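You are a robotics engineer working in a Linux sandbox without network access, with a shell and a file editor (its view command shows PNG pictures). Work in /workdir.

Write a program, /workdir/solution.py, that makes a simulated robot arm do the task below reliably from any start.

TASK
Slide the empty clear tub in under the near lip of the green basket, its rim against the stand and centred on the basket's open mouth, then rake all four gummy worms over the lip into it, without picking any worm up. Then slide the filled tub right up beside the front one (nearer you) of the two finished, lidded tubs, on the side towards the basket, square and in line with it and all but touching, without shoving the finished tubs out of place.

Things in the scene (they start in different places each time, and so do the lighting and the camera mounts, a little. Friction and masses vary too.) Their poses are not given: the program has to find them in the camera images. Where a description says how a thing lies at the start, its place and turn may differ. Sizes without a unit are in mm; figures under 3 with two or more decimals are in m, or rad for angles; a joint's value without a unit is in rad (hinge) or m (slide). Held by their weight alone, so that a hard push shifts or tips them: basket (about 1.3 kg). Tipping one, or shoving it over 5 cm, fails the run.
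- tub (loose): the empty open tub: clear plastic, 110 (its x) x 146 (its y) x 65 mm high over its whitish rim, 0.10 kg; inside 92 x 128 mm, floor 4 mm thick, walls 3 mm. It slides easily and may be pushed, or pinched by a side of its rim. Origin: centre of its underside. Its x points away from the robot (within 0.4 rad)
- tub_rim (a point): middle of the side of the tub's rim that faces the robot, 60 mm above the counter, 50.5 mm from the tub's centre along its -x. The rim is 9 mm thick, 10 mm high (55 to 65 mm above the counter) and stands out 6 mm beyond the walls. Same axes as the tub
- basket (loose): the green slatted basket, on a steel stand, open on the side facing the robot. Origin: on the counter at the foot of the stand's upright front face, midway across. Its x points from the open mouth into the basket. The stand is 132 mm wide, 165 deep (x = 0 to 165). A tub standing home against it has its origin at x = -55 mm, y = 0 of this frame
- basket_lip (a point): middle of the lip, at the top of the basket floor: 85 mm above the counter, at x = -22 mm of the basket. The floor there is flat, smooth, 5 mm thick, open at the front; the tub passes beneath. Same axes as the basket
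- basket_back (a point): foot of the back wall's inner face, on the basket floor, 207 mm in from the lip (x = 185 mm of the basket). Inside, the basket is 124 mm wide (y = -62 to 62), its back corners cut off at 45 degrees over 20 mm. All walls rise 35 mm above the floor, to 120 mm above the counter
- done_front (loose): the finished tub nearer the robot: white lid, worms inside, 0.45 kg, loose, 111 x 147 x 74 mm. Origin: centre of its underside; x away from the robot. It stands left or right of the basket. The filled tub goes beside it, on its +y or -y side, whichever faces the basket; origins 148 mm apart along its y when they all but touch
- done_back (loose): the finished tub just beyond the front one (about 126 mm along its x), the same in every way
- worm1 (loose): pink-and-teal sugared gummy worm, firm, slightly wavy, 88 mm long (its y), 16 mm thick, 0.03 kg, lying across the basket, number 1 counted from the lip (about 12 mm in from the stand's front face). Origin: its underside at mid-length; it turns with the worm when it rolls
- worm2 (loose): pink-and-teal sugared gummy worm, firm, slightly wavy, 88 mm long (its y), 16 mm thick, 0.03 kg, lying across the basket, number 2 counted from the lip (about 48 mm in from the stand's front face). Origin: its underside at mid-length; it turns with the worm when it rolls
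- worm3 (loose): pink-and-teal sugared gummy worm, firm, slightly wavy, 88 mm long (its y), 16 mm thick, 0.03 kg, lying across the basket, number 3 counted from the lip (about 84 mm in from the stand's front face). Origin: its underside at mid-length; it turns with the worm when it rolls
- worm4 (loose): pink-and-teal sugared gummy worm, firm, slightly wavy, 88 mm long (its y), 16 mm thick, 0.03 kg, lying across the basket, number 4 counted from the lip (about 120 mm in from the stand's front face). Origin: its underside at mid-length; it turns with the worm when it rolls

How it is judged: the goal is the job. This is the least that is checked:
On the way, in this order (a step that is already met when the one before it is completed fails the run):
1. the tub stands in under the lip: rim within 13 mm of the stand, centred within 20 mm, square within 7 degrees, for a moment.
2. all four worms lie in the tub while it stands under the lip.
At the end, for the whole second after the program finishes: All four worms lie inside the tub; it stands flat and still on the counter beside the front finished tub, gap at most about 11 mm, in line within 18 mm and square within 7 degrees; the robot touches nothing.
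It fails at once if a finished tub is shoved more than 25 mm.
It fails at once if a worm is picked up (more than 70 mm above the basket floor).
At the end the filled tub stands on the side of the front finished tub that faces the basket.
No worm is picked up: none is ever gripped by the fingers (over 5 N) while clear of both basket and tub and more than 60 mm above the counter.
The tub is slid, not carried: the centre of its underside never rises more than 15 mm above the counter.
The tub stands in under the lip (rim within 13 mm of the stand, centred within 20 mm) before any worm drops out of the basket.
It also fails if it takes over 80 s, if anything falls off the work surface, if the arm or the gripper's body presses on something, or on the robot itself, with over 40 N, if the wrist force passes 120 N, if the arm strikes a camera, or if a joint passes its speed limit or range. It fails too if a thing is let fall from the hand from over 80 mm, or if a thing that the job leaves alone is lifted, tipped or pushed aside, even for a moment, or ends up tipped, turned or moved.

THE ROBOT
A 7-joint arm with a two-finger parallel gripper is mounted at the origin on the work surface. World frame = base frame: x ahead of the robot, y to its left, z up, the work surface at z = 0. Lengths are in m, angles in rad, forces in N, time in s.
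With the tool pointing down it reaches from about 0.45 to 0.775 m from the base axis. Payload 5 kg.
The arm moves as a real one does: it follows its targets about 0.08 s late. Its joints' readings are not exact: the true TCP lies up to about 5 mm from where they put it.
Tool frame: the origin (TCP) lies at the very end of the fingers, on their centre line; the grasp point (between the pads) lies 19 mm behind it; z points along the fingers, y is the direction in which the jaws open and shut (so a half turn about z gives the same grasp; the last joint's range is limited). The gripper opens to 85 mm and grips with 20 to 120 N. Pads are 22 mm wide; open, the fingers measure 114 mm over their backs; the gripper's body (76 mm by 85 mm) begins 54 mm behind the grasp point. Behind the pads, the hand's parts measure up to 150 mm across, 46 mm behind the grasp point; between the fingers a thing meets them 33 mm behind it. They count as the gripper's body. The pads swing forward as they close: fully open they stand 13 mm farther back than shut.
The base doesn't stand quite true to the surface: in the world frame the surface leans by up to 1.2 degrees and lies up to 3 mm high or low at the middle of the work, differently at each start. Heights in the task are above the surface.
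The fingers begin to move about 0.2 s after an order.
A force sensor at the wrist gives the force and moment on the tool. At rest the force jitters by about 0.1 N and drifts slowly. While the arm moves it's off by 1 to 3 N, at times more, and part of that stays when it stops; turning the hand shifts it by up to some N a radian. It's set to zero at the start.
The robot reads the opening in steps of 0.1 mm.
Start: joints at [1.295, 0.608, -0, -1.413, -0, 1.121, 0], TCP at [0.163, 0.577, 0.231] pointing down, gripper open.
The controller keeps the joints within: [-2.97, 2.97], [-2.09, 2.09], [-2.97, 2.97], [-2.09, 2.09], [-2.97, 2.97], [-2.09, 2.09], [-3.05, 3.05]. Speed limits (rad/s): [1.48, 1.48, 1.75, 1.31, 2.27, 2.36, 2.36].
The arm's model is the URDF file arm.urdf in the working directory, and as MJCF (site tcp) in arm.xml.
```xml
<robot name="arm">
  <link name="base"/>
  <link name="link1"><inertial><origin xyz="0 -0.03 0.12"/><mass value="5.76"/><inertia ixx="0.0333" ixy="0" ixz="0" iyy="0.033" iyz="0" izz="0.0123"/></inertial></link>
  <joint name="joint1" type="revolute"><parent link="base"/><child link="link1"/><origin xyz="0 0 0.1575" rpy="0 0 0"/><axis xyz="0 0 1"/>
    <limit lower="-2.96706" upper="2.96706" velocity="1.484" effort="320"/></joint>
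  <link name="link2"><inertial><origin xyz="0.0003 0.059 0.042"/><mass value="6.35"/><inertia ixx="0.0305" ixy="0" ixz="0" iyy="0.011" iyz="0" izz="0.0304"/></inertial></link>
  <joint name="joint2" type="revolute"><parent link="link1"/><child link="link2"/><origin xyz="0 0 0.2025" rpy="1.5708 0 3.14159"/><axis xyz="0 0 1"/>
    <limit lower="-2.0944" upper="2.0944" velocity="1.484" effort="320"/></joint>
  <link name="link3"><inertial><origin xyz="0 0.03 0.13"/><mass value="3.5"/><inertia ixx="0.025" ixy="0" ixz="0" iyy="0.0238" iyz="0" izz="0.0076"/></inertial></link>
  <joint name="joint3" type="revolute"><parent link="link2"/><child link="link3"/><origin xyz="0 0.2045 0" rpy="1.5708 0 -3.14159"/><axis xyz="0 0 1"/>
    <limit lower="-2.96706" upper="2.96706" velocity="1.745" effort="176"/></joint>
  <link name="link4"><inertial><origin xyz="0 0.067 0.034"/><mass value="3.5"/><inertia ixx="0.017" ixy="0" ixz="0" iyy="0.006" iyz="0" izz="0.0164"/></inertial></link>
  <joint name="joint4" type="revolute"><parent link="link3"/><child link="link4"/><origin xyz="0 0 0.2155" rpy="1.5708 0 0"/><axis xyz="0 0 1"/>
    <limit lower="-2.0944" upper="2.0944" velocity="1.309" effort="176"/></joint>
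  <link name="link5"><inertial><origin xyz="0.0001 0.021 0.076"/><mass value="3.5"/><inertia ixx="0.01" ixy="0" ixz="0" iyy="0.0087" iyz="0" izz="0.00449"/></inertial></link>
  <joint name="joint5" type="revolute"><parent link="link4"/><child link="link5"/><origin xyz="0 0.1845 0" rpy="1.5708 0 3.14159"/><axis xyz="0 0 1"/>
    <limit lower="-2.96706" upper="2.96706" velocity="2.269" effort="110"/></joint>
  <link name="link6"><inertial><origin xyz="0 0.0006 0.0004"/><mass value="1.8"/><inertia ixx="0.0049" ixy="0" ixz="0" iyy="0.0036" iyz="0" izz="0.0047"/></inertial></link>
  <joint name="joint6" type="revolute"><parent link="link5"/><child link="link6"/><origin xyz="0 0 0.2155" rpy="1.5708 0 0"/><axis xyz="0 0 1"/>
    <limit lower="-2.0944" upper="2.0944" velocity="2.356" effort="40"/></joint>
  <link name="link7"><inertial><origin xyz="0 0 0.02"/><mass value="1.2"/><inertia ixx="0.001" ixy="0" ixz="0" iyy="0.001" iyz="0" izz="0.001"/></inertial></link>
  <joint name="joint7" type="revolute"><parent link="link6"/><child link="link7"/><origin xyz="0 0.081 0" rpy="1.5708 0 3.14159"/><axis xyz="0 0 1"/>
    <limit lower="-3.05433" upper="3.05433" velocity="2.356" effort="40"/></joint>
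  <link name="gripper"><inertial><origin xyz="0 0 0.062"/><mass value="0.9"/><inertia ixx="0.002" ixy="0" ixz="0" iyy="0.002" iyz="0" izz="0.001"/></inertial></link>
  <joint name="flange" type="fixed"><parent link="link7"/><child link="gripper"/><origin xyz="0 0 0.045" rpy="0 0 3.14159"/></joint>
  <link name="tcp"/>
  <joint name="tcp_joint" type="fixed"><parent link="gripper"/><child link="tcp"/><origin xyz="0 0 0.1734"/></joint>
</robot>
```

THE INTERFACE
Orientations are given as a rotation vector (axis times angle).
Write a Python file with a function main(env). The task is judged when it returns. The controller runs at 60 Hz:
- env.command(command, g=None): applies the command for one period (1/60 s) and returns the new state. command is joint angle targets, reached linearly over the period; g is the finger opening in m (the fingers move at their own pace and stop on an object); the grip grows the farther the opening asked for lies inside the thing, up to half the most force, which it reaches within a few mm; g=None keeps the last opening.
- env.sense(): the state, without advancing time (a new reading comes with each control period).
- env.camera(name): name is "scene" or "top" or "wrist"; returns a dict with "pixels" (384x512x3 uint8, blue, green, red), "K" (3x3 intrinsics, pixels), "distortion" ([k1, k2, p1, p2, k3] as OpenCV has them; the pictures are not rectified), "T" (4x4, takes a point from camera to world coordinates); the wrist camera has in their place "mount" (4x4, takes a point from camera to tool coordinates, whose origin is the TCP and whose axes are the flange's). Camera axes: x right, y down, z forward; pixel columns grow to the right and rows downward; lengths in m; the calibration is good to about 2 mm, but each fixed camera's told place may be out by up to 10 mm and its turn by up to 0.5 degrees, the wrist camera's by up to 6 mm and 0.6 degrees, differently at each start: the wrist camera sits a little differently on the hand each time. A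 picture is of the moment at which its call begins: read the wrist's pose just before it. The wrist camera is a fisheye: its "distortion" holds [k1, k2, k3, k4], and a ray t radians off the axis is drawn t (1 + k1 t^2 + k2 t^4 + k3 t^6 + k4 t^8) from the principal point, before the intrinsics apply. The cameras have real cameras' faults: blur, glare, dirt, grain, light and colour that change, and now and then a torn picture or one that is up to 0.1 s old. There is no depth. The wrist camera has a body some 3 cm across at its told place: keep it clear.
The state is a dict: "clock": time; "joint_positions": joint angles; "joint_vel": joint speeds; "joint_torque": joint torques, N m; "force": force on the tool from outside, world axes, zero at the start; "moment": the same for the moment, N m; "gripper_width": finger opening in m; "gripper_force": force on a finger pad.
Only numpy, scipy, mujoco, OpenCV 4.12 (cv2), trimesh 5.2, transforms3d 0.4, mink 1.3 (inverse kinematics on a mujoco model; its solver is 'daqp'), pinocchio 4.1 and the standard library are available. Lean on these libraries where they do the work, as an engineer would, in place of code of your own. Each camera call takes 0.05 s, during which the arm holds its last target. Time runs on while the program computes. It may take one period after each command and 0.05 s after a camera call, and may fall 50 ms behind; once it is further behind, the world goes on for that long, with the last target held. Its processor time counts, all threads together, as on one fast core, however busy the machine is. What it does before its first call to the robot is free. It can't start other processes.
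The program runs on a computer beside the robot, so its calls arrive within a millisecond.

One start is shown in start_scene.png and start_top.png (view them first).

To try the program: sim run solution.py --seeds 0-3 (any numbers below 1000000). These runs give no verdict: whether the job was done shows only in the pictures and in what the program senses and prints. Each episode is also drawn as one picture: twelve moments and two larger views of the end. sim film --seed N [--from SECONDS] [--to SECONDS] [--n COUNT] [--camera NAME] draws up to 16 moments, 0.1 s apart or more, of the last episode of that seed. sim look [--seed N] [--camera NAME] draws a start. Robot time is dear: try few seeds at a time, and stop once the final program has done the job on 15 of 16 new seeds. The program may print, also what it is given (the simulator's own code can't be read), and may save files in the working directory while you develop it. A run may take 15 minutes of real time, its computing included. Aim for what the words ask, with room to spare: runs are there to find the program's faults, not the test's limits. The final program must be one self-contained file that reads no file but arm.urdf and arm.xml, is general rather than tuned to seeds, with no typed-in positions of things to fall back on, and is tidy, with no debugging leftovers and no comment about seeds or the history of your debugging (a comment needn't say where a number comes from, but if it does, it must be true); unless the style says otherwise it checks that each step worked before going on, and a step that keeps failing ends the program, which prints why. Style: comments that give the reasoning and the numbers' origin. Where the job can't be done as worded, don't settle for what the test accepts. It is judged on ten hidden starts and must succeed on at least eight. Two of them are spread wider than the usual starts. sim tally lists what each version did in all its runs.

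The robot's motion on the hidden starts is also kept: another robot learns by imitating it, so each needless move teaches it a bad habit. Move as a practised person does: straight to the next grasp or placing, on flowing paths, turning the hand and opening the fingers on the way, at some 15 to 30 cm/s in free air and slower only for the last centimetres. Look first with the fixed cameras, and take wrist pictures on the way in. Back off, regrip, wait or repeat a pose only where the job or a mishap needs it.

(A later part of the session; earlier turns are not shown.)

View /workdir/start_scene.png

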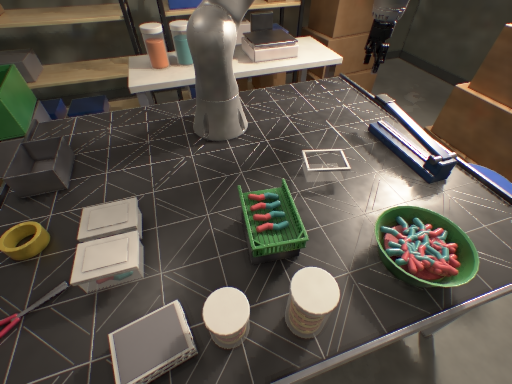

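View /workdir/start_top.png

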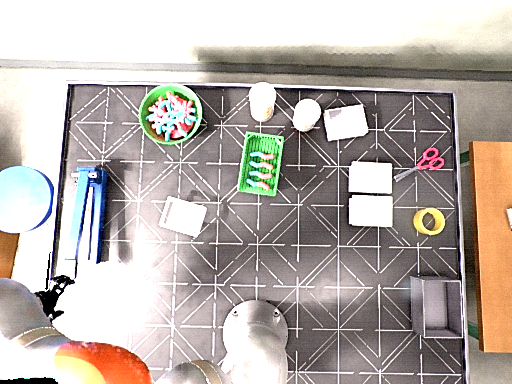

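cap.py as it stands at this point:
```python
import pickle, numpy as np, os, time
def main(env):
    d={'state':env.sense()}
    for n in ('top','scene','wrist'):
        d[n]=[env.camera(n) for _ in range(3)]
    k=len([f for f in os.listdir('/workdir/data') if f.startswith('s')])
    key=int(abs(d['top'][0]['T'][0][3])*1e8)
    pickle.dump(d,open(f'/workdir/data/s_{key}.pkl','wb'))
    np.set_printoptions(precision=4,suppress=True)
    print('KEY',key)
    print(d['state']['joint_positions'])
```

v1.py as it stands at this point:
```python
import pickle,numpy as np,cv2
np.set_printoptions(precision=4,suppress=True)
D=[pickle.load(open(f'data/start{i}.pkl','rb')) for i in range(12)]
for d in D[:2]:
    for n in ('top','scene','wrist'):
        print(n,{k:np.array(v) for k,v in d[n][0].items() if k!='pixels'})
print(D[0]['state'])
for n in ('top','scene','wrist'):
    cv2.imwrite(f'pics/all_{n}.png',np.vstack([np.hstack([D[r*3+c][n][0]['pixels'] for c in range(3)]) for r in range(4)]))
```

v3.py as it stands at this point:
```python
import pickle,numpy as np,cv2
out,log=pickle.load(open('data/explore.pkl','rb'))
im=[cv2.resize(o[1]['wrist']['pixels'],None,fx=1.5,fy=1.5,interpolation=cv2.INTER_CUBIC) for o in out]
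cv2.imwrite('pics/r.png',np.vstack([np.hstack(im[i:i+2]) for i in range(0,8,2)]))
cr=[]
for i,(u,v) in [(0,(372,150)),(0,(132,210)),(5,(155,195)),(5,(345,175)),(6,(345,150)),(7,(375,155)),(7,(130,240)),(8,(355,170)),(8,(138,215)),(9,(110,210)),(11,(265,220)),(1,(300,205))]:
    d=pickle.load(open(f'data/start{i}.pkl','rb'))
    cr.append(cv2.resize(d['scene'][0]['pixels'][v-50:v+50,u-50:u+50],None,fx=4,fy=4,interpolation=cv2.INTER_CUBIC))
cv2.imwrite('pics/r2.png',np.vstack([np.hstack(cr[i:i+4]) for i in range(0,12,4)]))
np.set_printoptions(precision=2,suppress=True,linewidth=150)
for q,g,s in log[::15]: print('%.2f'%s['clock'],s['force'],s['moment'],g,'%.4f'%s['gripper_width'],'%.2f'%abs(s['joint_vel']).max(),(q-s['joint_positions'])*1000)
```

```bash
cd /workdir; cat > cap.py <<'E'
import pickle, numpy as np
def main(env):
    d={'state':env.sense()}
    for n in ('top','scene'):
        d[n]=[env.camera(n) for _ in range(3)]
    key=int(abs(d['top'][0]['T'][0][3])*1e8)
    pickle.dump(d,open(f'/workdir/data/s_{key}.pkl','wb'))
    print('KEY',key)
E
sim run cap.py --seeds 12-47 | awk '/^seed.*ran/{s=$2;sub(":","",s)} /KEY/{print "mv data/s_"$2".pkl data/start"s".pkl"}' | sh; ls data | wc -l
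cat > part1.py <<'E'
"""Dock an empty tub under a basket's lip, rake four worms into it, and park it by the finished tubs.

Seeing. The two fixed cameras find the things by their outlines. One Kalman filter then holds the
things' poses together with all that the task says is a little out: the cameras' mounts, the joints'
zeros and the counter's lean. Every later picture, grasp and touch refines it, so the errors that
the tub and its goal have in common drop out of the distance between them.

Moving. The jaws open across the basket all through the job, so the hand hardly has to turn: it
pinches a short side of the rim to slide the tub, and its half-open fingers are a two-tined rake.
(The rim's near side often lies too close to the base to be reached.)

Lengths are in m, angles in rad. A thing's pose is (x, y, yaw) on the counter. The hand's pose is
(x, y, z, yaw, lean), where lean turns it about the jaws' axis, the wrist away from the robot.
"""
from collections import namedtuple

import cv2
import mujoco
import numpy as np
from scipy.spatial.transform import Rotation

cv2.setNumThreads(1)    # the processor time of all threads counts, so more of them gain nothing

DT = 1 / 60
UP = np.array([0.0, 0.0, 1.0])

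# Sizes from the task's description.
TUB_HALF = np.array([0.055, 0.073])
RIM_THICK, RIM_LOW, RIM_TOP = 0.009, 0.055, 0.065
LID_HALF, LID_TOP = np.array([0.0555, 0.0735]), 0.074
DONE_PITCH = 0.126
STAND_HALF = np.array([0.0825, 0.066])
LIP_X, BACK_X, INSIDE_Y = -0.022, 0.185, 0.062
FLOOR_Z, WALL_Z = 0.085, 0.120
# Sizes fitted to wrist pictures: the outside of the basket's top rail, and the height of a lid's
# edge (only the lid's raised middle reaches LID_TOP).
RAIL_X, RAIL_Y, LID_EDGE_Z = 0.192, 0.069, 0.071


class Failed(Exception):
    """A step did not work; the message says why."""


# ------------------------------------------------------------------------------------- geometry

def turn(yaw):
    c, s = np.cos(yaw), np.sin(yaw)
    return np.array([[c, -s], [s, c]])


def compose(a, b):
    """The planar pose b, given in frame a, in a's parent frame."""
    return np.append(a[:2] + turn(a[2]) @ b[:2], a[2] + b[2])


def relative(a, b):
    """The planar pose b as seen from frame a."""
    return np.append(turn(-a[2]) @ (b[:2] - a[:2]), b[2] - a[2])


def rigid(shift, rotvec):
    T = np.eye(4)
    T[:3, :3] = cv2.Rodrigues(np.array(rotvec, float))[0]
    T[:3, 3] = shift
    return T


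def to_world(T, points):
    return points @ T[:3, :3].T + T[:3, 3]


def to_local(T, points):
    return (points - T[:3, 3]) @ T[:3, :3]


def twists(T):
    """The 6 x 6 world twists (v, w), in columns, of shifts along and turns about a frame's axes."""
    R, p = T[:3, :3], T[:3, 3]
    return np.block([[R, np.cross(p, R.T).T], [np.zeros((3, 3)), R]])


def clearance(a, half_a, b, half_b):
    """Gap between two rectangles along the best separating axis; negative if they overlap."""
    def gap(p, half_p, q, half_q):
        r = relative(p, q)
        return np.max(np.abs(r[:2]) - half_p - np.abs(turn(r[2])) @ half_q)
    return max(gap(a, half_a, b, half_b), gap(b, half_b, a, half_a))


def hidden_by_box(eye, points, T, low, high):
    """Which points a box, low..high in frame T, hides from the eye (slab test)."""
    eye = to_local(T, eye)
    ray = to_local(T, points) - eye + 1e-12
    a, b = (np.array(low) - eye) / ray, (np.array(high) - eye) / ray
    enter, leave = np.minimum(a, b).max(1), np.maximum(a, b).min(1)
    return (enter < leave) & (enter < 1) & (leave > 0)


class Arm:
    """Kinematics. Joint 3 stays at its start value, which keeps the elbow up and the IK unique."""

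    def __init__(self):
        self.model = mujoco.MjModel.from_xml_path("arm.xml")
        self.data = mujoco.MjData(self.model)

    def tool(self, q):
        self.data.qpos[:] = q
        mujoco.mj_kinematics(self.model, self.data)
        T = np.eye(4)
        T[:3, :3] = self.data.site("tcp").xmat.reshape(3, 3)
        T[:3, 3] = self.data.site("tcp").xpos
        return T

    def joint_twists(self, q):
        self.tool(q)
        return np.hstack([np.cross(self.data.xanchor, self.data.xaxis), self.data.xaxis]).T

    def solve(self, goal, q):
        """Damped Newton steps from q; three are plenty for one control period's motion."""
        q, J = q.copy(), np.zeros((6, 7))
        for _ in range(3):
            T = self.tool(q)
            error = np.append(goal[:3, 3] - T[:3, 3],
                              Rotation.from_matrix(goal[:3, :3] @ T[:3, :3].T).as_rotvec())
            mujoco.mj_comPos(self.model, self.data)
            mujoco.mj_jacSite(self.model, self.data, J[:3], J[3:], self.model.site("tcp").id)
            J[:, 2] = 0
            q += J.T @ np.linalg.solve(J @ J.T + 1e-5 * np.eye(6), error)
        return q


# --------------------------------------------------------------------------------------- seeing

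class Outline:
    """Points along a thing's level edges. Each edge is the top of a narrow upright face, given as
    (outward normal, distance from the origin along it, span along the edge, bottom z, top z)."""

    def __init__(self, faces):
        rows = []
        for index, (normal, distance, (first, last), low, top) in enumerate(faces):
            normal = np.array(normal)
            for along in np.linspace(first, last, int((last - first) / 0.007) + 1):
                xy = normal * distance + np.abs(normal[::-1]) * along
                rows.append([*xy, top, *normal, 0, top - low, index])
        rows = np.array(rows)
        self.points, self.normals = rows[:, :3], rows[:, 3:6]
        self.face_height, self.edge = rows[:, 6], rows[:, 7].astype(int)


def box_faces(half, low, top, outward=1):
    """The four sides of a box, or with outward=-1 of a hole, less 7 mm at each corner."""
    x, y = half - 0.007
    return ([((s, 0), outward * half[0], (-y, y), low, top) for s in (1, -1)]
            + [((0, s), outward * half[1], (-x, x), low, top) for s in (1, -1)])


RAIL_LOW = WALL_Z - 0.006
LID = Outline(box_faces(LID_HALF, 0.060, LID_EDGE_Z))
OUTLINES = {
    "tub": Outline(box_faces(TUB_HALF, RIM_LOW, RIM_TOP)
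                   + box_faces(TUB_HALF - RIM_THICK, RIM_LOW, RIM_TOP, -1)),
    "basket": Outline(
        [((0, s), RAIL_Y, (-0.015, 0.180), RAIL_LOW, WALL_Z) for s in (1, -1)]
        + [((0, s), -INSIDE_Y, (-0.015, 0.150), RAIL_LOW, WALL_Z) for s in (1, -1)]
        + [((1, 0), RAIL_X, (-0.060, 0.060), RAIL_LOW, WALL_Z),
           ((-1, 0), -BACK_X, (-0.035, 0.035), RAIL_LOW, WALL_Z),
           ((-1, 0), -LIP_X, (-0.052, 0.052), FLOOR_Z - 0.005, FLOOR_Z)]),
    "done_front": LID,
    "done_back": LID,
}


class Picture:
    """A camera's picture with its lens model and the robot's state when it was taken."""

    def __init__(self, camera, shot, state):
        self.camera, self.state = camera, state
        self.K, self.distortion = np.array(shot["K"]), np.array(shot["distortion"])
        self.told = np.array(shot["mount" if camera == "wrist" else "T"])
        self.bgr = cv2.GaussianBlur(np.float32(shot["pixels"]), (0, 0), 1.0 if camera == "wrist" else 0.5)

    def channel(self, name):
        """A grey picture in which the thing is bright: green for the basket, white for the tubs."""
        b, g, r = cv2.split(self.bgr)
        return 2 * g - r - b if name == "basket" else (b + g + r) / 3

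    def project(self, points):
        """Pixels of points in camera coordinates. Spelt out because OpenCV's projectPoints also
        works out a Jacobian, which is too slow for whole maps of the counter."""
        xy = points[..., :2] / np.maximum(points[..., 2:], 1e-3)
        r2 = (xy ** 2).sum(-1, keepdims=True) + 1e-12
        if self.camera == "wrist":
            t = np.arctan(np.sqrt(r2))
            xy = xy * t * np.polyval([*self.distortion[::-1], 1], t * t) / np.sqrt(r2)
        else:
            k1, k2, p1, p2, k3 = self.distortion
            p = np.array([p2, p1])
            xy = xy * (np.polyval([k3, k2, k1, 1], r2) + 2 * (xy @ p)[..., None]) + r2 * p
        return xy * np.diag(self.K)[:2] + self.K[:2, 2]

    def contains(self, pixels, border=4):
        size = np.array(self.bgr.shape[1::-1])
        return ((pixels > border) & (pixels < size - 1 - border)).all(-1)


def sample(image, pixels):
    return cv2.remap(image, np.float32(pixels), None, cv2.INTER_LINEAR, borderMode=cv2.BORDER_REPLICATE)


def find_things(pictures):
    """Rough poses of all things, from the fixed cameras' pictures.

    Each picture is redrawn as a map at the height of the thing's top, and the outline is tried at
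    every place and turn against the map's gradient directions. Directions, unlike brightness,
    survive glare. Both cameras vote, so that one of them may be washed out.
    """
    cell = 0.004
    grid = np.stack(np.meshgrid(np.arange(0.12, 0.92, cell), np.arange(-0.72, 0.72, cell), indexing="ij"), -1)
    free = np.linalg.norm(grid, axis=-1) < 0.775       # the arm's reach; look-alikes stand beyond it

    def search(name, points, normals, max_yaw):
        top = points[:, 2].max()
        keep = np.flatnonzero(points[:, 2] == top)[::2]
        points, normals = points[keep, :2], normals[keep, :2]
        pad = int(np.linalg.norm(points, axis=1).max() / cell) + 2
        plane = np.dstack([grid, np.full(free.shape, top)])
        fields = []
        for picture in pictures:
            flat = sample(picture.channel(name), picture.project(to_local(picture.told, plane)))
            gradient = np.array(np.gradient(flat))
            gradient /= np.hypot(*gradient) + 8          # grain, of a few grey levels, counts little
            fields.append(np.pad(gradient, ((0, 0), (pad, pad), (pad, pad))))
        best = (-np.inf, None)
        for yaw in np.arange(-max_yaw, max_yaw + 0.01, 0.05):
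            cells = np.rint(points @ turn(yaw).T / cell).astype(int) + pad
            votes = []
            for field in fields:
                inward = {n: np.tensordot(np.float32(-turn(yaw) @ n), field, 1) for n in set(map(tuple, normals))}
                vote = np.zeros(free.shape, np.float32)
                for (i, j), n in zip(cells, normals):
                    vote += inward[tuple(n)][i:i + free.shape[0], j:j + free.shape[1]]
                votes.append(vote / len(points))
            # The cameras' told poses may disagree by some 20 mm, five cells.
            score = (votes[0] + cv2.dilate(votes[1], np.ones((11, 11)))) * free / 2
            at = np.unravel_index(score.argmax(), score.shape)
            if score[at] > best[0]:
                best = (score[at], np.append(grid[at], yaw))
        DBG('find', name, best)
        if best[0] < 0.2:
            raise Failed(f"the fixed cameras do not show the {name}")
        return best[1]

    def occupy(pose, half):
        free[(np.abs((grid - pose[:2]) @ turn(pose[2])) < half + 0.03).all(-1)] = False

    basket = search("basket", OUTLINES["basket"].points, OUTLINES["basket"].normals, 0.5)
    occupy(stand_of(basket), STAND_HALF)
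    step = np.array([DONE_PITCH / 2, 0, 0])
    pair = search("finished tubs", np.vstack([LID.points - step, LID.points + step]),
                  np.vstack([LID.normals] * 2), 0.35)
    occupy(pair, LID_HALF + step[:2])
    tub = search("tub", OUTLINES["tub"].points, OUTLINES["tub"].normals, 0.65)
    return {"basket": basket, "done_front": compose(pair, -step), "done_back": compose(pair, step), "tub": tub}


def stand_of(basket):
    """Pose of the middle of the basket's stand."""
    return compose(basket, np.array([STAND_HALF[0], 0, 0]))


class Scene:
    """Kalman filter over the things' poses and the errors of cameras, joints and counter."""

    # Standard deviations at the start: for the errors about half the task's bounds (0.002 rad at
    # each joint moves the TCP some 2.5 mm), for the things what find_things leaves open.
    PRIOR = {"scene": [0.005] * 3 + [0.005] * 3, "top": [0.005] * 3 + [0.005] * 3,
             "wrist": [0.003] * 3 + [0.006] * 3, "joints": [0.002] * 7, "counter": [0.002, 0.01, 0.01],
             **{name: [0.010, 0.010, 0.04] for name in OUTLINES}}

    def __init__(self, arm, poses):
        self.arm, self.part, sigma = arm, {}, []
        for name, values in self.PRIOR.items():
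            self.part[name] = slice(len(sigma), len(sigma) + len(values))
            sigma += values
        self.mean, self.cov = np.zeros(len(sigma)), np.diag(np.square(sigma))
        for name, pose in poses.items():
            self.mean[self.part[name]] = pose
        self.middle = np.mean([pose[:2] for pose in poses.values()], 0)

    def __getitem__(self, name):
        return self.mean[self.part[name]].copy()

    def counter_z(self, xy):
        """The counter's state is its height at the middle of the work and its slopes along x and y."""
        return self["counter"] @ np.append(1, xy - self.middle)

    def frame(self, name):
        pose, (_, slope_x, slope_y) = self[name], self["counter"]
        return (rigid([*pose[:2], self.counter_z(pose[:2])], [slope_y, -slope_x, 0])
                @ rigid([0, 0, 0], pose[2] * UP))

    def tool(self, state):
        return self.arm.tool(state["joint_positions"] + self["joints"])

    def camera(self, picture):
        error = self[picture.camera]
        T = picture.told @ rigid(error[:3], error[3:])
        return self.tool(picture.state) @ T if picture.camera == "wrist" else T

    def update(self, H, residual, noise):
        gain = np.linalg.solve(H @ self.cov @ H.T + noise, H @ self.cov).T
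        self.mean += gain @ residual
        self.cov -= gain @ H @ self.cov
        self.cov = (self.cov + self.cov.T) / 2

    def loosen(self, name, shift, yaw):
        """The thing may have moved by about this much."""
        self.cov[self.part[name], self.part[name]] += np.diag(np.square([shift, shift, yaw]))

    def in_view(self, picture, points, behind_basket=True):
        """Pixels of world points, and which of them neither the hand nor the basket hides."""
        camera, tool = self.camera(picture), self.tool(picture.state)
        jaw = picture.state["gripper_width"] / 2
        boxes = [(tool, (-0.016, -jaw - 0.018, -0.050), (0.016, jaw + 0.018, 0.003)),      # fingers
                 (tool, (-0.022, -0.070, -0.120), (0.022, 0.070, -0.045))]                 # knuckles
        if picture.camera != "wrist":
            boxes += [(tool, (-0.045, -0.050, -0.170), (0.045, 0.050, -0.070)),            # body
                      (tool, (0.040, -0.035, -0.170), (0.105, 0.015, -0.120)),             # wrist camera
                      (tool, (-0.080, -0.080, -0.550), (0.080, 0.080, -0.170))]            # forearm
        if behind_basket:
            basket = self.frame("basket")
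            boxes += [(basket, (LIP_X - 0.004, -RAIL_Y, FLOOR_Z - 0.007), (RAIL_X, RAIL_Y, FLOOR_Z))]
            boxes += [(basket, (LIP_X - 0.004, y - 0.008, FLOOR_Z - 0.007), (RAIL_X, y + 0.008, WALL_Z + 0.002))
                      for y in (-STAND_HALF[1], STAND_HALF[1])]
        pixels = picture.project(to_local(camera, points))
        seen = picture.contains(pixels)
        for box in boxes:
            seen &= ~hidden_by_box(camera[:3, 3], points, *box)
        return pixels, seen

    def observe(self, picture, name):
        """Match a thing's outline in a picture and update the filter. Returns whether it matched."""
        outline, frame, camera = OUTLINES[name], self.frame(name), self.camera(picture)
        points, normals = to_world(frame, outline.points), outline.normals @ frame[:3, :3].T
        # Where the camera sees the upright face, the edge shows at the face's top or bottom as the
        # light falls. Expect it half way, and allow for the doubt below.
        doubt = outline.face_height / 2 * (((camera[:3, 3] - points) * normals).sum(1) > 0)
        points = points - doubt[:, None] * UP
        pixels, seen = self.in_view(picture, points, behind_basket=name != "basket")
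        if seen.sum() < 10:
            return False
        points, normals, pixels, doubt, edge = (a[seen] for a in (points, normals, pixels, doubt, outline.edge))

        # How far each edge point moves across its edge, in pixels, for a move in the world.
        flow = np.stack([picture.project(to_local(camera, points + 1e-5 * axis)) - pixels
                         for axis in np.eye(3)], -1) / 1e-5
        along = np.einsum("nij,nj->ni", flow, np.cross(UP, normals))
        across = along[:, ::-1] * [-1, 1] / np.linalg.norm(along, axis=1, keepdims=True)
        by_shift = np.einsum("ni,nij->nj", across, flow)
        by_twist = np.hstack([by_shift, np.cross(points, by_shift)])
        by_thing = by_twist @ twists(rigid(frame[:3, 3], [0, 0, 0]))
        by_camera = -by_twist @ twists(camera)
        H = np.zeros((len(points), len(self.mean)))
        H[:, self.part[name]] = by_thing[:, [0, 1, 5]]
        H[:, self.part["counter"]] = (by_twist @ twists(rigid([*self.middle, 0], [0, 0, 0])))[:, [2, 4, 3]] * [1, -1, 1]
        H[:, self.part[picture.camera]] = by_camera

        # Errors of this picture alone that many points share, one column each: every edge's own
        # offset, the swelling of bright things, and a little play of the whole thing.
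        edge_sigma = np.sqrt(0.2 ** 2 + (0.0005 * np.linalg.norm(by_shift, axis=1)) ** 2 + (doubt * by_shift[:, 2]) ** 2)
        shared = [(edge[:, None] == np.unique(edge)) * edge_sigma[:, None], np.full((len(points), 1), 0.5),
                  by_thing * ([0.0005] * 3 + [0.004] * 3)]
        if picture.camera == "wrist":
            by_joint = -by_twist @ self.arm.joint_twists(picture.state["joint_positions"])
            H[:, self.part["joints"]] = by_joint
            # The picture may be up to 0.1 s old, so it says little along the hand's motion.
            shared.append(0.04 * (by_joint @ picture.state["joint_vel"])[:, None])
        shared = np.hstack(shared)

        modes = np.hstack([H @ np.linalg.cholesky(self.cov + 1e-14 * np.eye(len(self.mean))), shared])
        offsets, good, surprise = match_edges(picture.channel(name), pixels, across, modes)
        ok = good.sum() >= max(10, 0.45 * len(good)) and surprise < 30
        DBG('obs', self, picture, name, pixels, across, offsets, good, surprise, ok, edge, by_shift, normals, doubt)
        if ok:
            self.update(H[good], offsets[good], shared[good] @ shared[good].T + EDGE_NOISE ** 2 * np.eye(good.sum()))
        return ok


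EDGE_NOISE = 0.6    # pixels, of a single edge point


def match_edges(image, pixels, across, modes):
    """Find the bright-to-dark step that belongs to each expected edge point.

    The columns of modes are the ways in which the points can be out together, at one standard
    deviation. The largest of them are searched on a grid, so that the outline locks on as a whole
    and not to the counter's white lines. Then each point takes the step next to the fitted outline.
    Returns the offsets in pixels, which of them agree, and the fit's squared Mahalanobis distance.
    """
    U, size, _ = np.linalg.svd(modes, full_matrices=False)
    main = U[:, :4] * size[:4]
    reach = int(min(3.5 * np.linalg.norm(modes, axis=1).max() + 5, 90))
    steps = np.arange(-reach, reach + 0.1, 0.5)
    lines = pixels[:, None] + across[:, None] * steps[:, None]
    fall = -np.gradient(sample(image, lines), 0.5, axis=1)
    strength = np.float32(fall / (np.abs(fall) + 8))
    rows = np.arange(len(pixels))

    extent = 3 * np.abs(main).max(0)
    pitch = 0.7
    while np.prod(2 * np.floor(extent / pitch) + 1) > 4000:       # bounds the processor time
        pitch *= 1.15
    axes = [np.arange(-(e // pitch), e // pitch + 1) * 3 * pitch / e for e in extent]
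    trials = np.stack(np.meshgrid(*axes), -1).reshape(-1, 4)
    trials = trials[(trials ** 2).sum(1) < 14]
    wide = cv2.dilate(strength, np.ones((1, 2 * int(pitch) + 1)))
    index = np.clip(np.rint((trials @ main.T + reach) * 2).astype(int), 0, len(steps) - 1)
    fit = main @ trials[np.argmax(wide[rows, index].mean(1) - 0.004 * (trials ** 2).sum(1))]

    peak = np.zeros(fall.shape, bool)
    peak[:, 1:-1] = (fall[:, 1:-1] >= fall[:, :-2]) & (fall[:, 1:-1] > fall[:, 2:]) & (fall[:, 1:-1] > 2)
    for window in (pitch + 1.5, pitch / 2 + 1.2, 1.5):
        merit = peak * strength * np.exp(-0.5 * ((steps - fit[:, None]) / window) ** 2)
        at = np.clip(merit.argmax(1), 1, len(steps) - 2)
        found = merit[rows, at] > 0.03
        before, here, after = fall[rows, at - 1], fall[rows, at], fall[rows, at + 1]
        offsets = steps[at] + found * 0.25 * (after - before) / np.maximum(2 * here - before - after, 1e-6)
        for scale in (window, 1.0, 0.8):
            weight = found / (1 + ((offsets - fit) / scale) ** 2) ** 2 / EDGE_NOISE ** 2
            amount = np.linalg.solve(modes.T * weight @ modes + np.eye(modes.shape[1]), modes.T @ (weight * offsets))
            fit = modes @ amount
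    return offsets, found & (np.abs(offsets - fit) < 1.0), amount @ amount

def DBG(*a): pass
E
cat > tv.py <<'E'
import os; os.environ['OPENBLAS_NUM_THREADS']='1'
import pickle,time,numpy as np,cv2,part1 as S
np.set_printoptions(precision=3,suppress=True,linewidth=200)
arm=S.Arm(); tiles=[]
for i in range(48):
    d=pickle.load(open(f'data/start{i}.pkl','rb'));msg=[];ov={}
    def DBG(k,*a):
        if k=='find': msg.append('%.2f'%a[1][0])
        else:
            sc,p,name,px,ac,off,good,sur,ok=a[:9]
            msg.append('%s%d/%d'%('' if ok else '!',100*good.mean(),sur))
            im=ov.setdefault(p.camera,p.bgr.astype('u1'))
            for q,g in zip(px+ac*off[:,None],good):
                if g: im[int(q[1]+.5),int(q[0]+.5)]=(0,0,255)
    S.DBG=DBG
    t=time.process_time()
    P=[S.Picture(n,{**d[n][0],'pixels':np.median([c['pixels'] for c in d[n]],0)},d['state']) for n in('scene','top')]
    sc=S.Scene(arm,S.find_things(P));t1=time.process_time()
    for p in P:
        for n in ('basket','done_front','done_back','tub'): sc.observe(p,n)
    t2=time.process_time()
    b,f=sc['basket'],sc['done_front'];s=np.sign(S.relative(f,b)[1]);goal=S.compose(f,np.array([0,s*.149,0]));home=S.compose(b,np.array([-.055,0,0]))
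    gr=S.compose(goal,np.array([-.015,s*.0685,0]))
    print(i,b,f,sc['tub'],'goalclr %.0f homeclr %.0f r %.3f'%(1e3*S.clearance(goal,S.TUB_HALF,S.stand_of(b),S.STAND_HALF),1e3*S.clearance(home,S.TUB_HALF,f,S.LID_HALF),np.hypot(*gr[:2])),*msg,'%.2f %.2f'%(t1-t,t2-t1))
    tiles.append(ov['scene'][100:300,40:440])
cv2.imwrite('pics/r.png',np.vstack([np.hstack(tiles[i:i+4]) for i in range(0,48,4)]))
E
python tv.py
```

View /workdir/pics/r.png

```text
49
0 [ 0.533  0.053 -0.182] [ 0.348 -0.359 -0.125] [0.422 0.482 0.153] goalclr 147 homeclr 289 r 0.387 0.64 0.82 0.53 100/4 100/1 98/1 100/4 96/7 100/6 96/6 95/4 0.20 0.03
1 [0.532 0.06  0.164] [ 0.455 -0.3    0.008] [ 0.4    0.421 -0.06 ] goalclr 72 homeclr 197 r 0.446 0.46 0.80 0.70 98/1 100/2 100/1 100/1 78/10 100/7 98/4 96/8 0.20 0.03
2 [ 0.52   0.026 -0.149] [ 0.477 -0.225 -0.085] [ 0.481  0.432 -0.307] goalclr -36 homeclr 108 r 0.481 0.67 0.88 0.81 100/1 100/1 100/1 100/1 95/6 100/3 100/1 99/2 0.20 0.03
3 [ 0.534 -0.023  0.032] [ 0.442 -0.465  0.005] [ 0.494  0.455 -0.236] goalclr 153 homeclr 292 r 0.492 0.60 0.83 0.76 98/3 96/2 100/2 100/1 97/7 100/5 98/0 100/2 0.19 0.03
4 [ 0.485 -0.067 -0.152] [ 0.393 -0.458 -0.004] [ 0.355  0.372 -0.23 ] goalclr 107 homeclr 247 r 0.449 0.60 0.77 0.77 98/5 98/4 100/3 100/1 97/9 100/1 100/2 99/2 0.19 0.03
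5 [ 0.522  0.133 -0.074] [ 0.436  0.322 -0.057] [ 0.393 -0.294 -0.315] goalclr 41 homeclr 36 r 0.422 0.54 0.67 0.78 97/1 96/0 100/0 99/1 97/8 98/10 92/11 97/6 0.24 0.03
6 [ 0.536 -0.032 -0.041] [0.335 0.391 0.089] [ 0.409 -0.287 -0.112] goalclr 152 homeclr 279 r 0.381 0.66 0.76 0.80 100/1 98/0 100/0 100/2 96/5 100/1 98/2 100/4 0.21 0.03
7 [ 0.536  0.051 -0.098] [ 0.455 -0.375 -0.055] [0.489 0.423 0.224] goalclr 142 homeclr 284 r 0.479 0.63 0.85 0.82 97/0 100/1 100/1 100/2 98/5 100/0 92/1 98/3 0.20 0.03
8 [0.539 0.043 0.101] [ 0.399  0.346 -0.054] [ 0.444 -0.368 -0.094] goalclr 91 homeclr 161 r 0.394 0.51 0.77 0.82 97/3 98/2 100/1 99/1 95/9 95/3 93/2 99/9 0.20 0.03
9 [0.489 0.038 0.1  ] [ 0.392  0.422 -0.102] [ 0.419 -0.407  0.291] goalclr 97 homeclr 236 r 0.411 0.54 0.67 0.74 96/6 98/0 98/1 100/0 89/7 98/7 74/3 96/14 0.20 0.03
10 [ 0.552  0.037 -0.132] [ 0.423 -0.337 -0.039] [0.441 0.377 0.237] goalclr 97 homeclr 237 r 0.433 0.59 0.85 0.79 100/1 100/1 100/1 99/2 98/7 98/4 96/3 97/2 0.21 0.03
11 [ 0.516 -0.024 -0.163] [0.469 0.358 0.009] [ 0.404 -0.441 -0.257] goalclr 95 homeclr 218 r 0.477 0.55 0.60 0.59 100/5 92/1 100/0 99/1 97/6 54/4 54/5 65/18 0.20 0.03
12 [ 0.523  0.138 -0.117] [ 0.428 -0.406  0.005] [ 0.44   0.357 -0.276] goalclr 258 homeclr 399 r 0.453 0.52 0.78 0.70 98/6 100/0 100/0 98/6 89/5 95/2 96/0 98/3 0.21 0.03
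13 [ 0.557  0.034 -0.088] [ 0.455 -0.218  0.074] [ 0.526  0.401 -0.348] goalclr 55 homeclr 105 r 0.424 0.64 0.87 0.80 98/1 100/0 100/1 100/0 93/7 100/2 100/1 99/2 0.23 0.03
14 [0.54  0.072 0.131] [ 0.455  0.379 -0.096] [ 0.392 -0.413  0.156] goalclr 45 homeclr 158 r 0.450 0.51 0.77 0.80 97/0 98/0 100/0 100/0 88/5 100/2 92/1 97/1 0.21 0.03
15 [ 0.48  -0.029 -0.167] [0.346 0.434 0.084] [ 0.435 -0.263 -0.109] goalclr 187 homeclr 301 r 0.411 0.53 0.79 0.81 100/5 100/2 98/1 95/2 97/7 100/2 100/1 100/2 0.23 0.03
16 [ 0.479 -0.011 -0.058] [ 0.423 -0.342  0.044] [0.443 0.444 0.242] goalclr 41 homeclr 182 r 0.418 0.51 0.82 0.78 100/1 100/0 100/1 100/1 96/9 100/6 98/4 99/1 0.21 0.03
17 [ 0.523 -0.081 -0.046] [0.385 0.421 0.03 ] [ 0.45  -0.359  0.078] goalclr 219 homeclr 352 r 0.428 0.62 0.75 0.77 99/2 100/0 100/0 99/1 98/14 100/2 100/2 98/12 0.23 0.03
18 [ 0.538  0.056 -0.152] [0.396 0.296 0.059] [ 0.429 -0.334  0.048] goalclr 77 homeclr 81 r 0.402 0.59 0.72 0.68 100/1 98/2 96/1 97/2 95/8 98/9 98/7 91/12 0.21 0.03
19 [ 0.469  0.151 -0.15 ] [ 0.389  0.388 -0.005] [ 0.444 -0.454  0.033] goalclr 28 homeclr 75 r 0.410 0.52 0.75 0.84 93/0 100/0 100/0 99/2 96/12 100/2 96/2 100/4 0.22 0.03
20 [ 0.53  -0.088  0.007] [ 0.407  0.341 -0.057] [ 0.492 -0.485  0.338] goalclr 139 homeclr 280 r 0.399 0.57 0.82 0.81 100/3 100/1 100/1 98/1 95/2 96/2 100/1 100/3 0.21 0.03
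21 [ 0.535 -0.038 -0.149] [0.463 0.416 0.042] [ 0.507 -0.315 -0.273] goalclr 170 homeclr 291 r 0.498 0.51 0.63 0.76 100/3 100/0 100/0 100/2 85/2 60/7 90/9 100/10 0.21 0.03
22 [ 0.454 -0.011  0.048] [ 0.363  0.258 -0.108] [ 0.419 -0.433  0.232] goalclr 54 homeclr 119 r 0.327 0.52 0.76 0.75 93/1 98/0 100/0 99/1 96/6 100/2 100/1 98/21 0.20 0.03
23 [ 0.536 -0.024 -0.145] [ 0.369 -0.315 -0.04 ] [ 0.45   0.443 -0.201] goalclr 93 homeclr 160 r 0.376 0.64 0.87 0.78 100/4 100/1 100/2 100/1 97/7 100/2 98/3 100/3 0.20 0.03
24 [0.528 0.104 0.004] [ 0.378 -0.401 -0.015] [ 0.415  0.276 -0.285] goalclr 219 homeclr 358 r 0.409 0.56 0.84 0.82 99/0 100/1 96/1 100/1 95/7 100/3 100/1 100/2 0.22 0.03
25 [ 0.468 -0.    -0.051] [ 0.354 -0.365  0.1  ] [0.407 0.43  0.199] goalclr 85 homeclr 216 r 0.351 0.54 0.81 0.80 100/2 100/0 100/1 99/1 97/11 96/4 98/3 99/1 0.20 0.03
26 [0.527 0.04  0.076] [ 0.448  0.347 -0.04 ] [ 0.485 -0.414 -0.234] goalclr 29 homeclr 159 r 0.444 0.55 0.85 0.85 98/4 100/2 96/1 100/2 96/11 100/1 100/1 100/1 0.22 0.03
27 [ 0.521  0.093 -0.061] [ 0.398 -0.448 -0.077] [ 0.463  0.416 -0.204] goalclr 260 homeclr 400 r 0.462 0.53 0.83 0.72 93/2 96/2 98/2 99/0 97/3 98/11 100/0 100/4 0.21 0.03
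28 [ 0.506 -0.028 -0.166] [ 0.426 -0.296  0.082] [0.46  0.313 0.323] goalclr 31 homeclr 119 r 0.401 0.58 0.89 0.80 96/2 100/1 100/1 99/1 100/6 100/3 100/2 99/2 0.20 0.03
29 [ 0.53  -0.076 -0.084] [ 0.432 -0.435  0.028] [ 0.471  0.425 -0.083] goalclr 73 homeclr 214 r 0.465 0.56 0.69 0.61 100/3 100/2 100/1 97/2 94/7 96/2 96/1 100/4 0.20 0.03
30 [0.483 0.102 0.034] [0.435 0.287 0.033] [ 0.416 -0.42  -0.275] goalclr -14 homeclr 40 r 0.433 0.54 0.77 0.81 96/3 100/1 100/0 96/1 97/9 98/4 100/2 95/1 0.20 0.03
31 [ 0.521  0.001 -0.008] [ 0.398 -0.471  0.118] [ 0.436  0.447 -0.224] goalclr 180 homeclr 320 r 0.440 0.64 0.86 0.74 98/1 100/2 100/2 99/1 89/15 100/2 100/0 97/2 0.21 0.03
32 [ 0.468  0.082 -0.064] [0.37  0.361 0.012] [ 0.387 -0.393  0.12 ] goalclr 43 homeclr 125 r 0.386 0.70 0.78 0.84 96/1 100/0 100/0 99/1 99/5 96/1 100/0 100/0 0.21 0.04
33 [ 0.536 -0.08  -0.095] [ 0.401 -0.465 -0.11 ] [0.335 0.333 0.025] goalclr 110 homeclr 250 r 0.479 0.63 0.83 0.74 92/4 100/1 98/1 100/1 97/4 100/2 100/1 89/3 0.21 0.03
34 [0.522 0.127 0.06 ] [0.463 0.465 0.048] [ 0.47  -0.383  0.283] goalclr 52 homeclr 194 r 0.521 0.57 0.84 0.80 97/1 100/0 100/0 99/1 97/5 100/3 100/2 99/1 0.21 0.03
35 [ 0.542 -0.01   0.16 ] [ 0.495  0.387 -0.089] [ 0.461 -0.377  0.285] goalclr 105 homeclr 247 r 0.492 0.65 0.74 0.83 98/0 100/0 98/0 100/0 97/9 95/1 93/1 93/3 0.20 0.03
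36 [ 0.531  0.051 -0.037] [ 0.408 -0.467 -0.025] [0.42 0.41 0.26] goalclr 234 homeclr 375 r 0.470 0.62 0.83 0.80 97/1 100/1 100/1 100/1 96/7 100/4 100/1 98/3 0.21 0.03
37 [0.469 0.07  0.071] [ 0.344 -0.395  0.054] [ 0.333  0.311 -0.308] goalclr 170 homeclr 309 r 0.364 0.44 0.76 0.52 97/9 100/1 98/3 88/3 92/5 98/9 100/10 78/5 0.21 0.03
38 [ 0.534 -0.071  0.044] [ 0.462  0.417 -0.107] [ 0.409 -0.414 -0.002] goalclr 197 homeclr 336 r 0.470 0.64 0.61 0.79 100/0 75/3 84/2 99/1 87/6 100/2 100/2 100/3 0.24 0.04
39 [ 0.552  0.006 -0.069] [0.47  0.269 0.041] [ 0.515 -0.392 -0.189] goalclr 21 homeclr 108 r 0.467 0.61 0.84 0.82 100/1 100/0 100/0 99/2 99/5 100/2 98/1 94/2 0.23 0.04
40 [ 0.546  0.062 -0.161] [ 0.469  0.405 -0.092] [ 0.417 -0.381 -0.116] goalclr 61 homeclr 181 r 0.474 0.56 0.72 0.81 100/1 100/0 100/0 99/1 97/15 100/3 100/2 99/1 0.24 0.04
41 [0.514 0.003 0.116] [0.319 0.311 0.09 ] [ 0.4   -0.324  0.068] goalclr 110 homeclr 181 r 0.336 0.59 0.79 0.84 99/3 100/0 100/0 100/2 99/7 95/2 98/1 100/5 0.20 0.03
42 [ 0.532 -0.057  0.067] [ 0.352 -0.408  0.104] [0.395 0.439 0.199] goalclr 157 homeclr 189 r 0.369 0.66 0.82 0.80 100/1 100/0 100/1 100/2 97/4 100/0 100/1 100/1 0.21 0.03
43 [ 0.506 -0.111  0.13 ] [ 0.427 -0.343  0.095] [ 0.453  0.449 -0.16 ] goalclr 46 homeclr 74 r 0.412 0.60 0.85 0.55 99/3 98/1 100/1 100/1 96/2 100/6 100/6 58/3 0.21 0.03
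44 [0.527 0.021 0.17 ] [ 0.426 -0.318 -0.018] [ 0.479  0.418 -0.11 ] goalclr 61 homeclr 175 r 0.427 0.57 0.83 0.67 99/3 100/1 100/1 99/2 99/10 100/7 100/4 99/3 0.22 0.03
45 [0.528 0.059 0.117] [0.429 0.265 0.087] [ 0.487 -0.276  0.07 ] goalclr 24 homeclr 68 r 0.436 0.45 0.70 0.69 95/3 89/0 78/0 100/2 89/13 98/3 96/5 97/17 0.21 0.03
46 [ 0.549 -0.042  0.041] [ 0.49  -0.46  -0.003] [0.443 0.483 0.189] goalclr 130 homeclr 267 r 0.533 0.60 0.79 0.73 100/2 98/1 100/1 98/3 98/5 100/1 100/0 100/2 0.20 0.03
47 [ 0.511 -0.015 -0.143] [ 0.449 -0.471  0.072] [0.397 0.284 0.251] goalclr 165 homeclr 305 r 0.490 0.57 0.83 0.80 99/5 100/2 98/1 100/1 98/9 100/2 100/1 100/1 0.22 0.03
```

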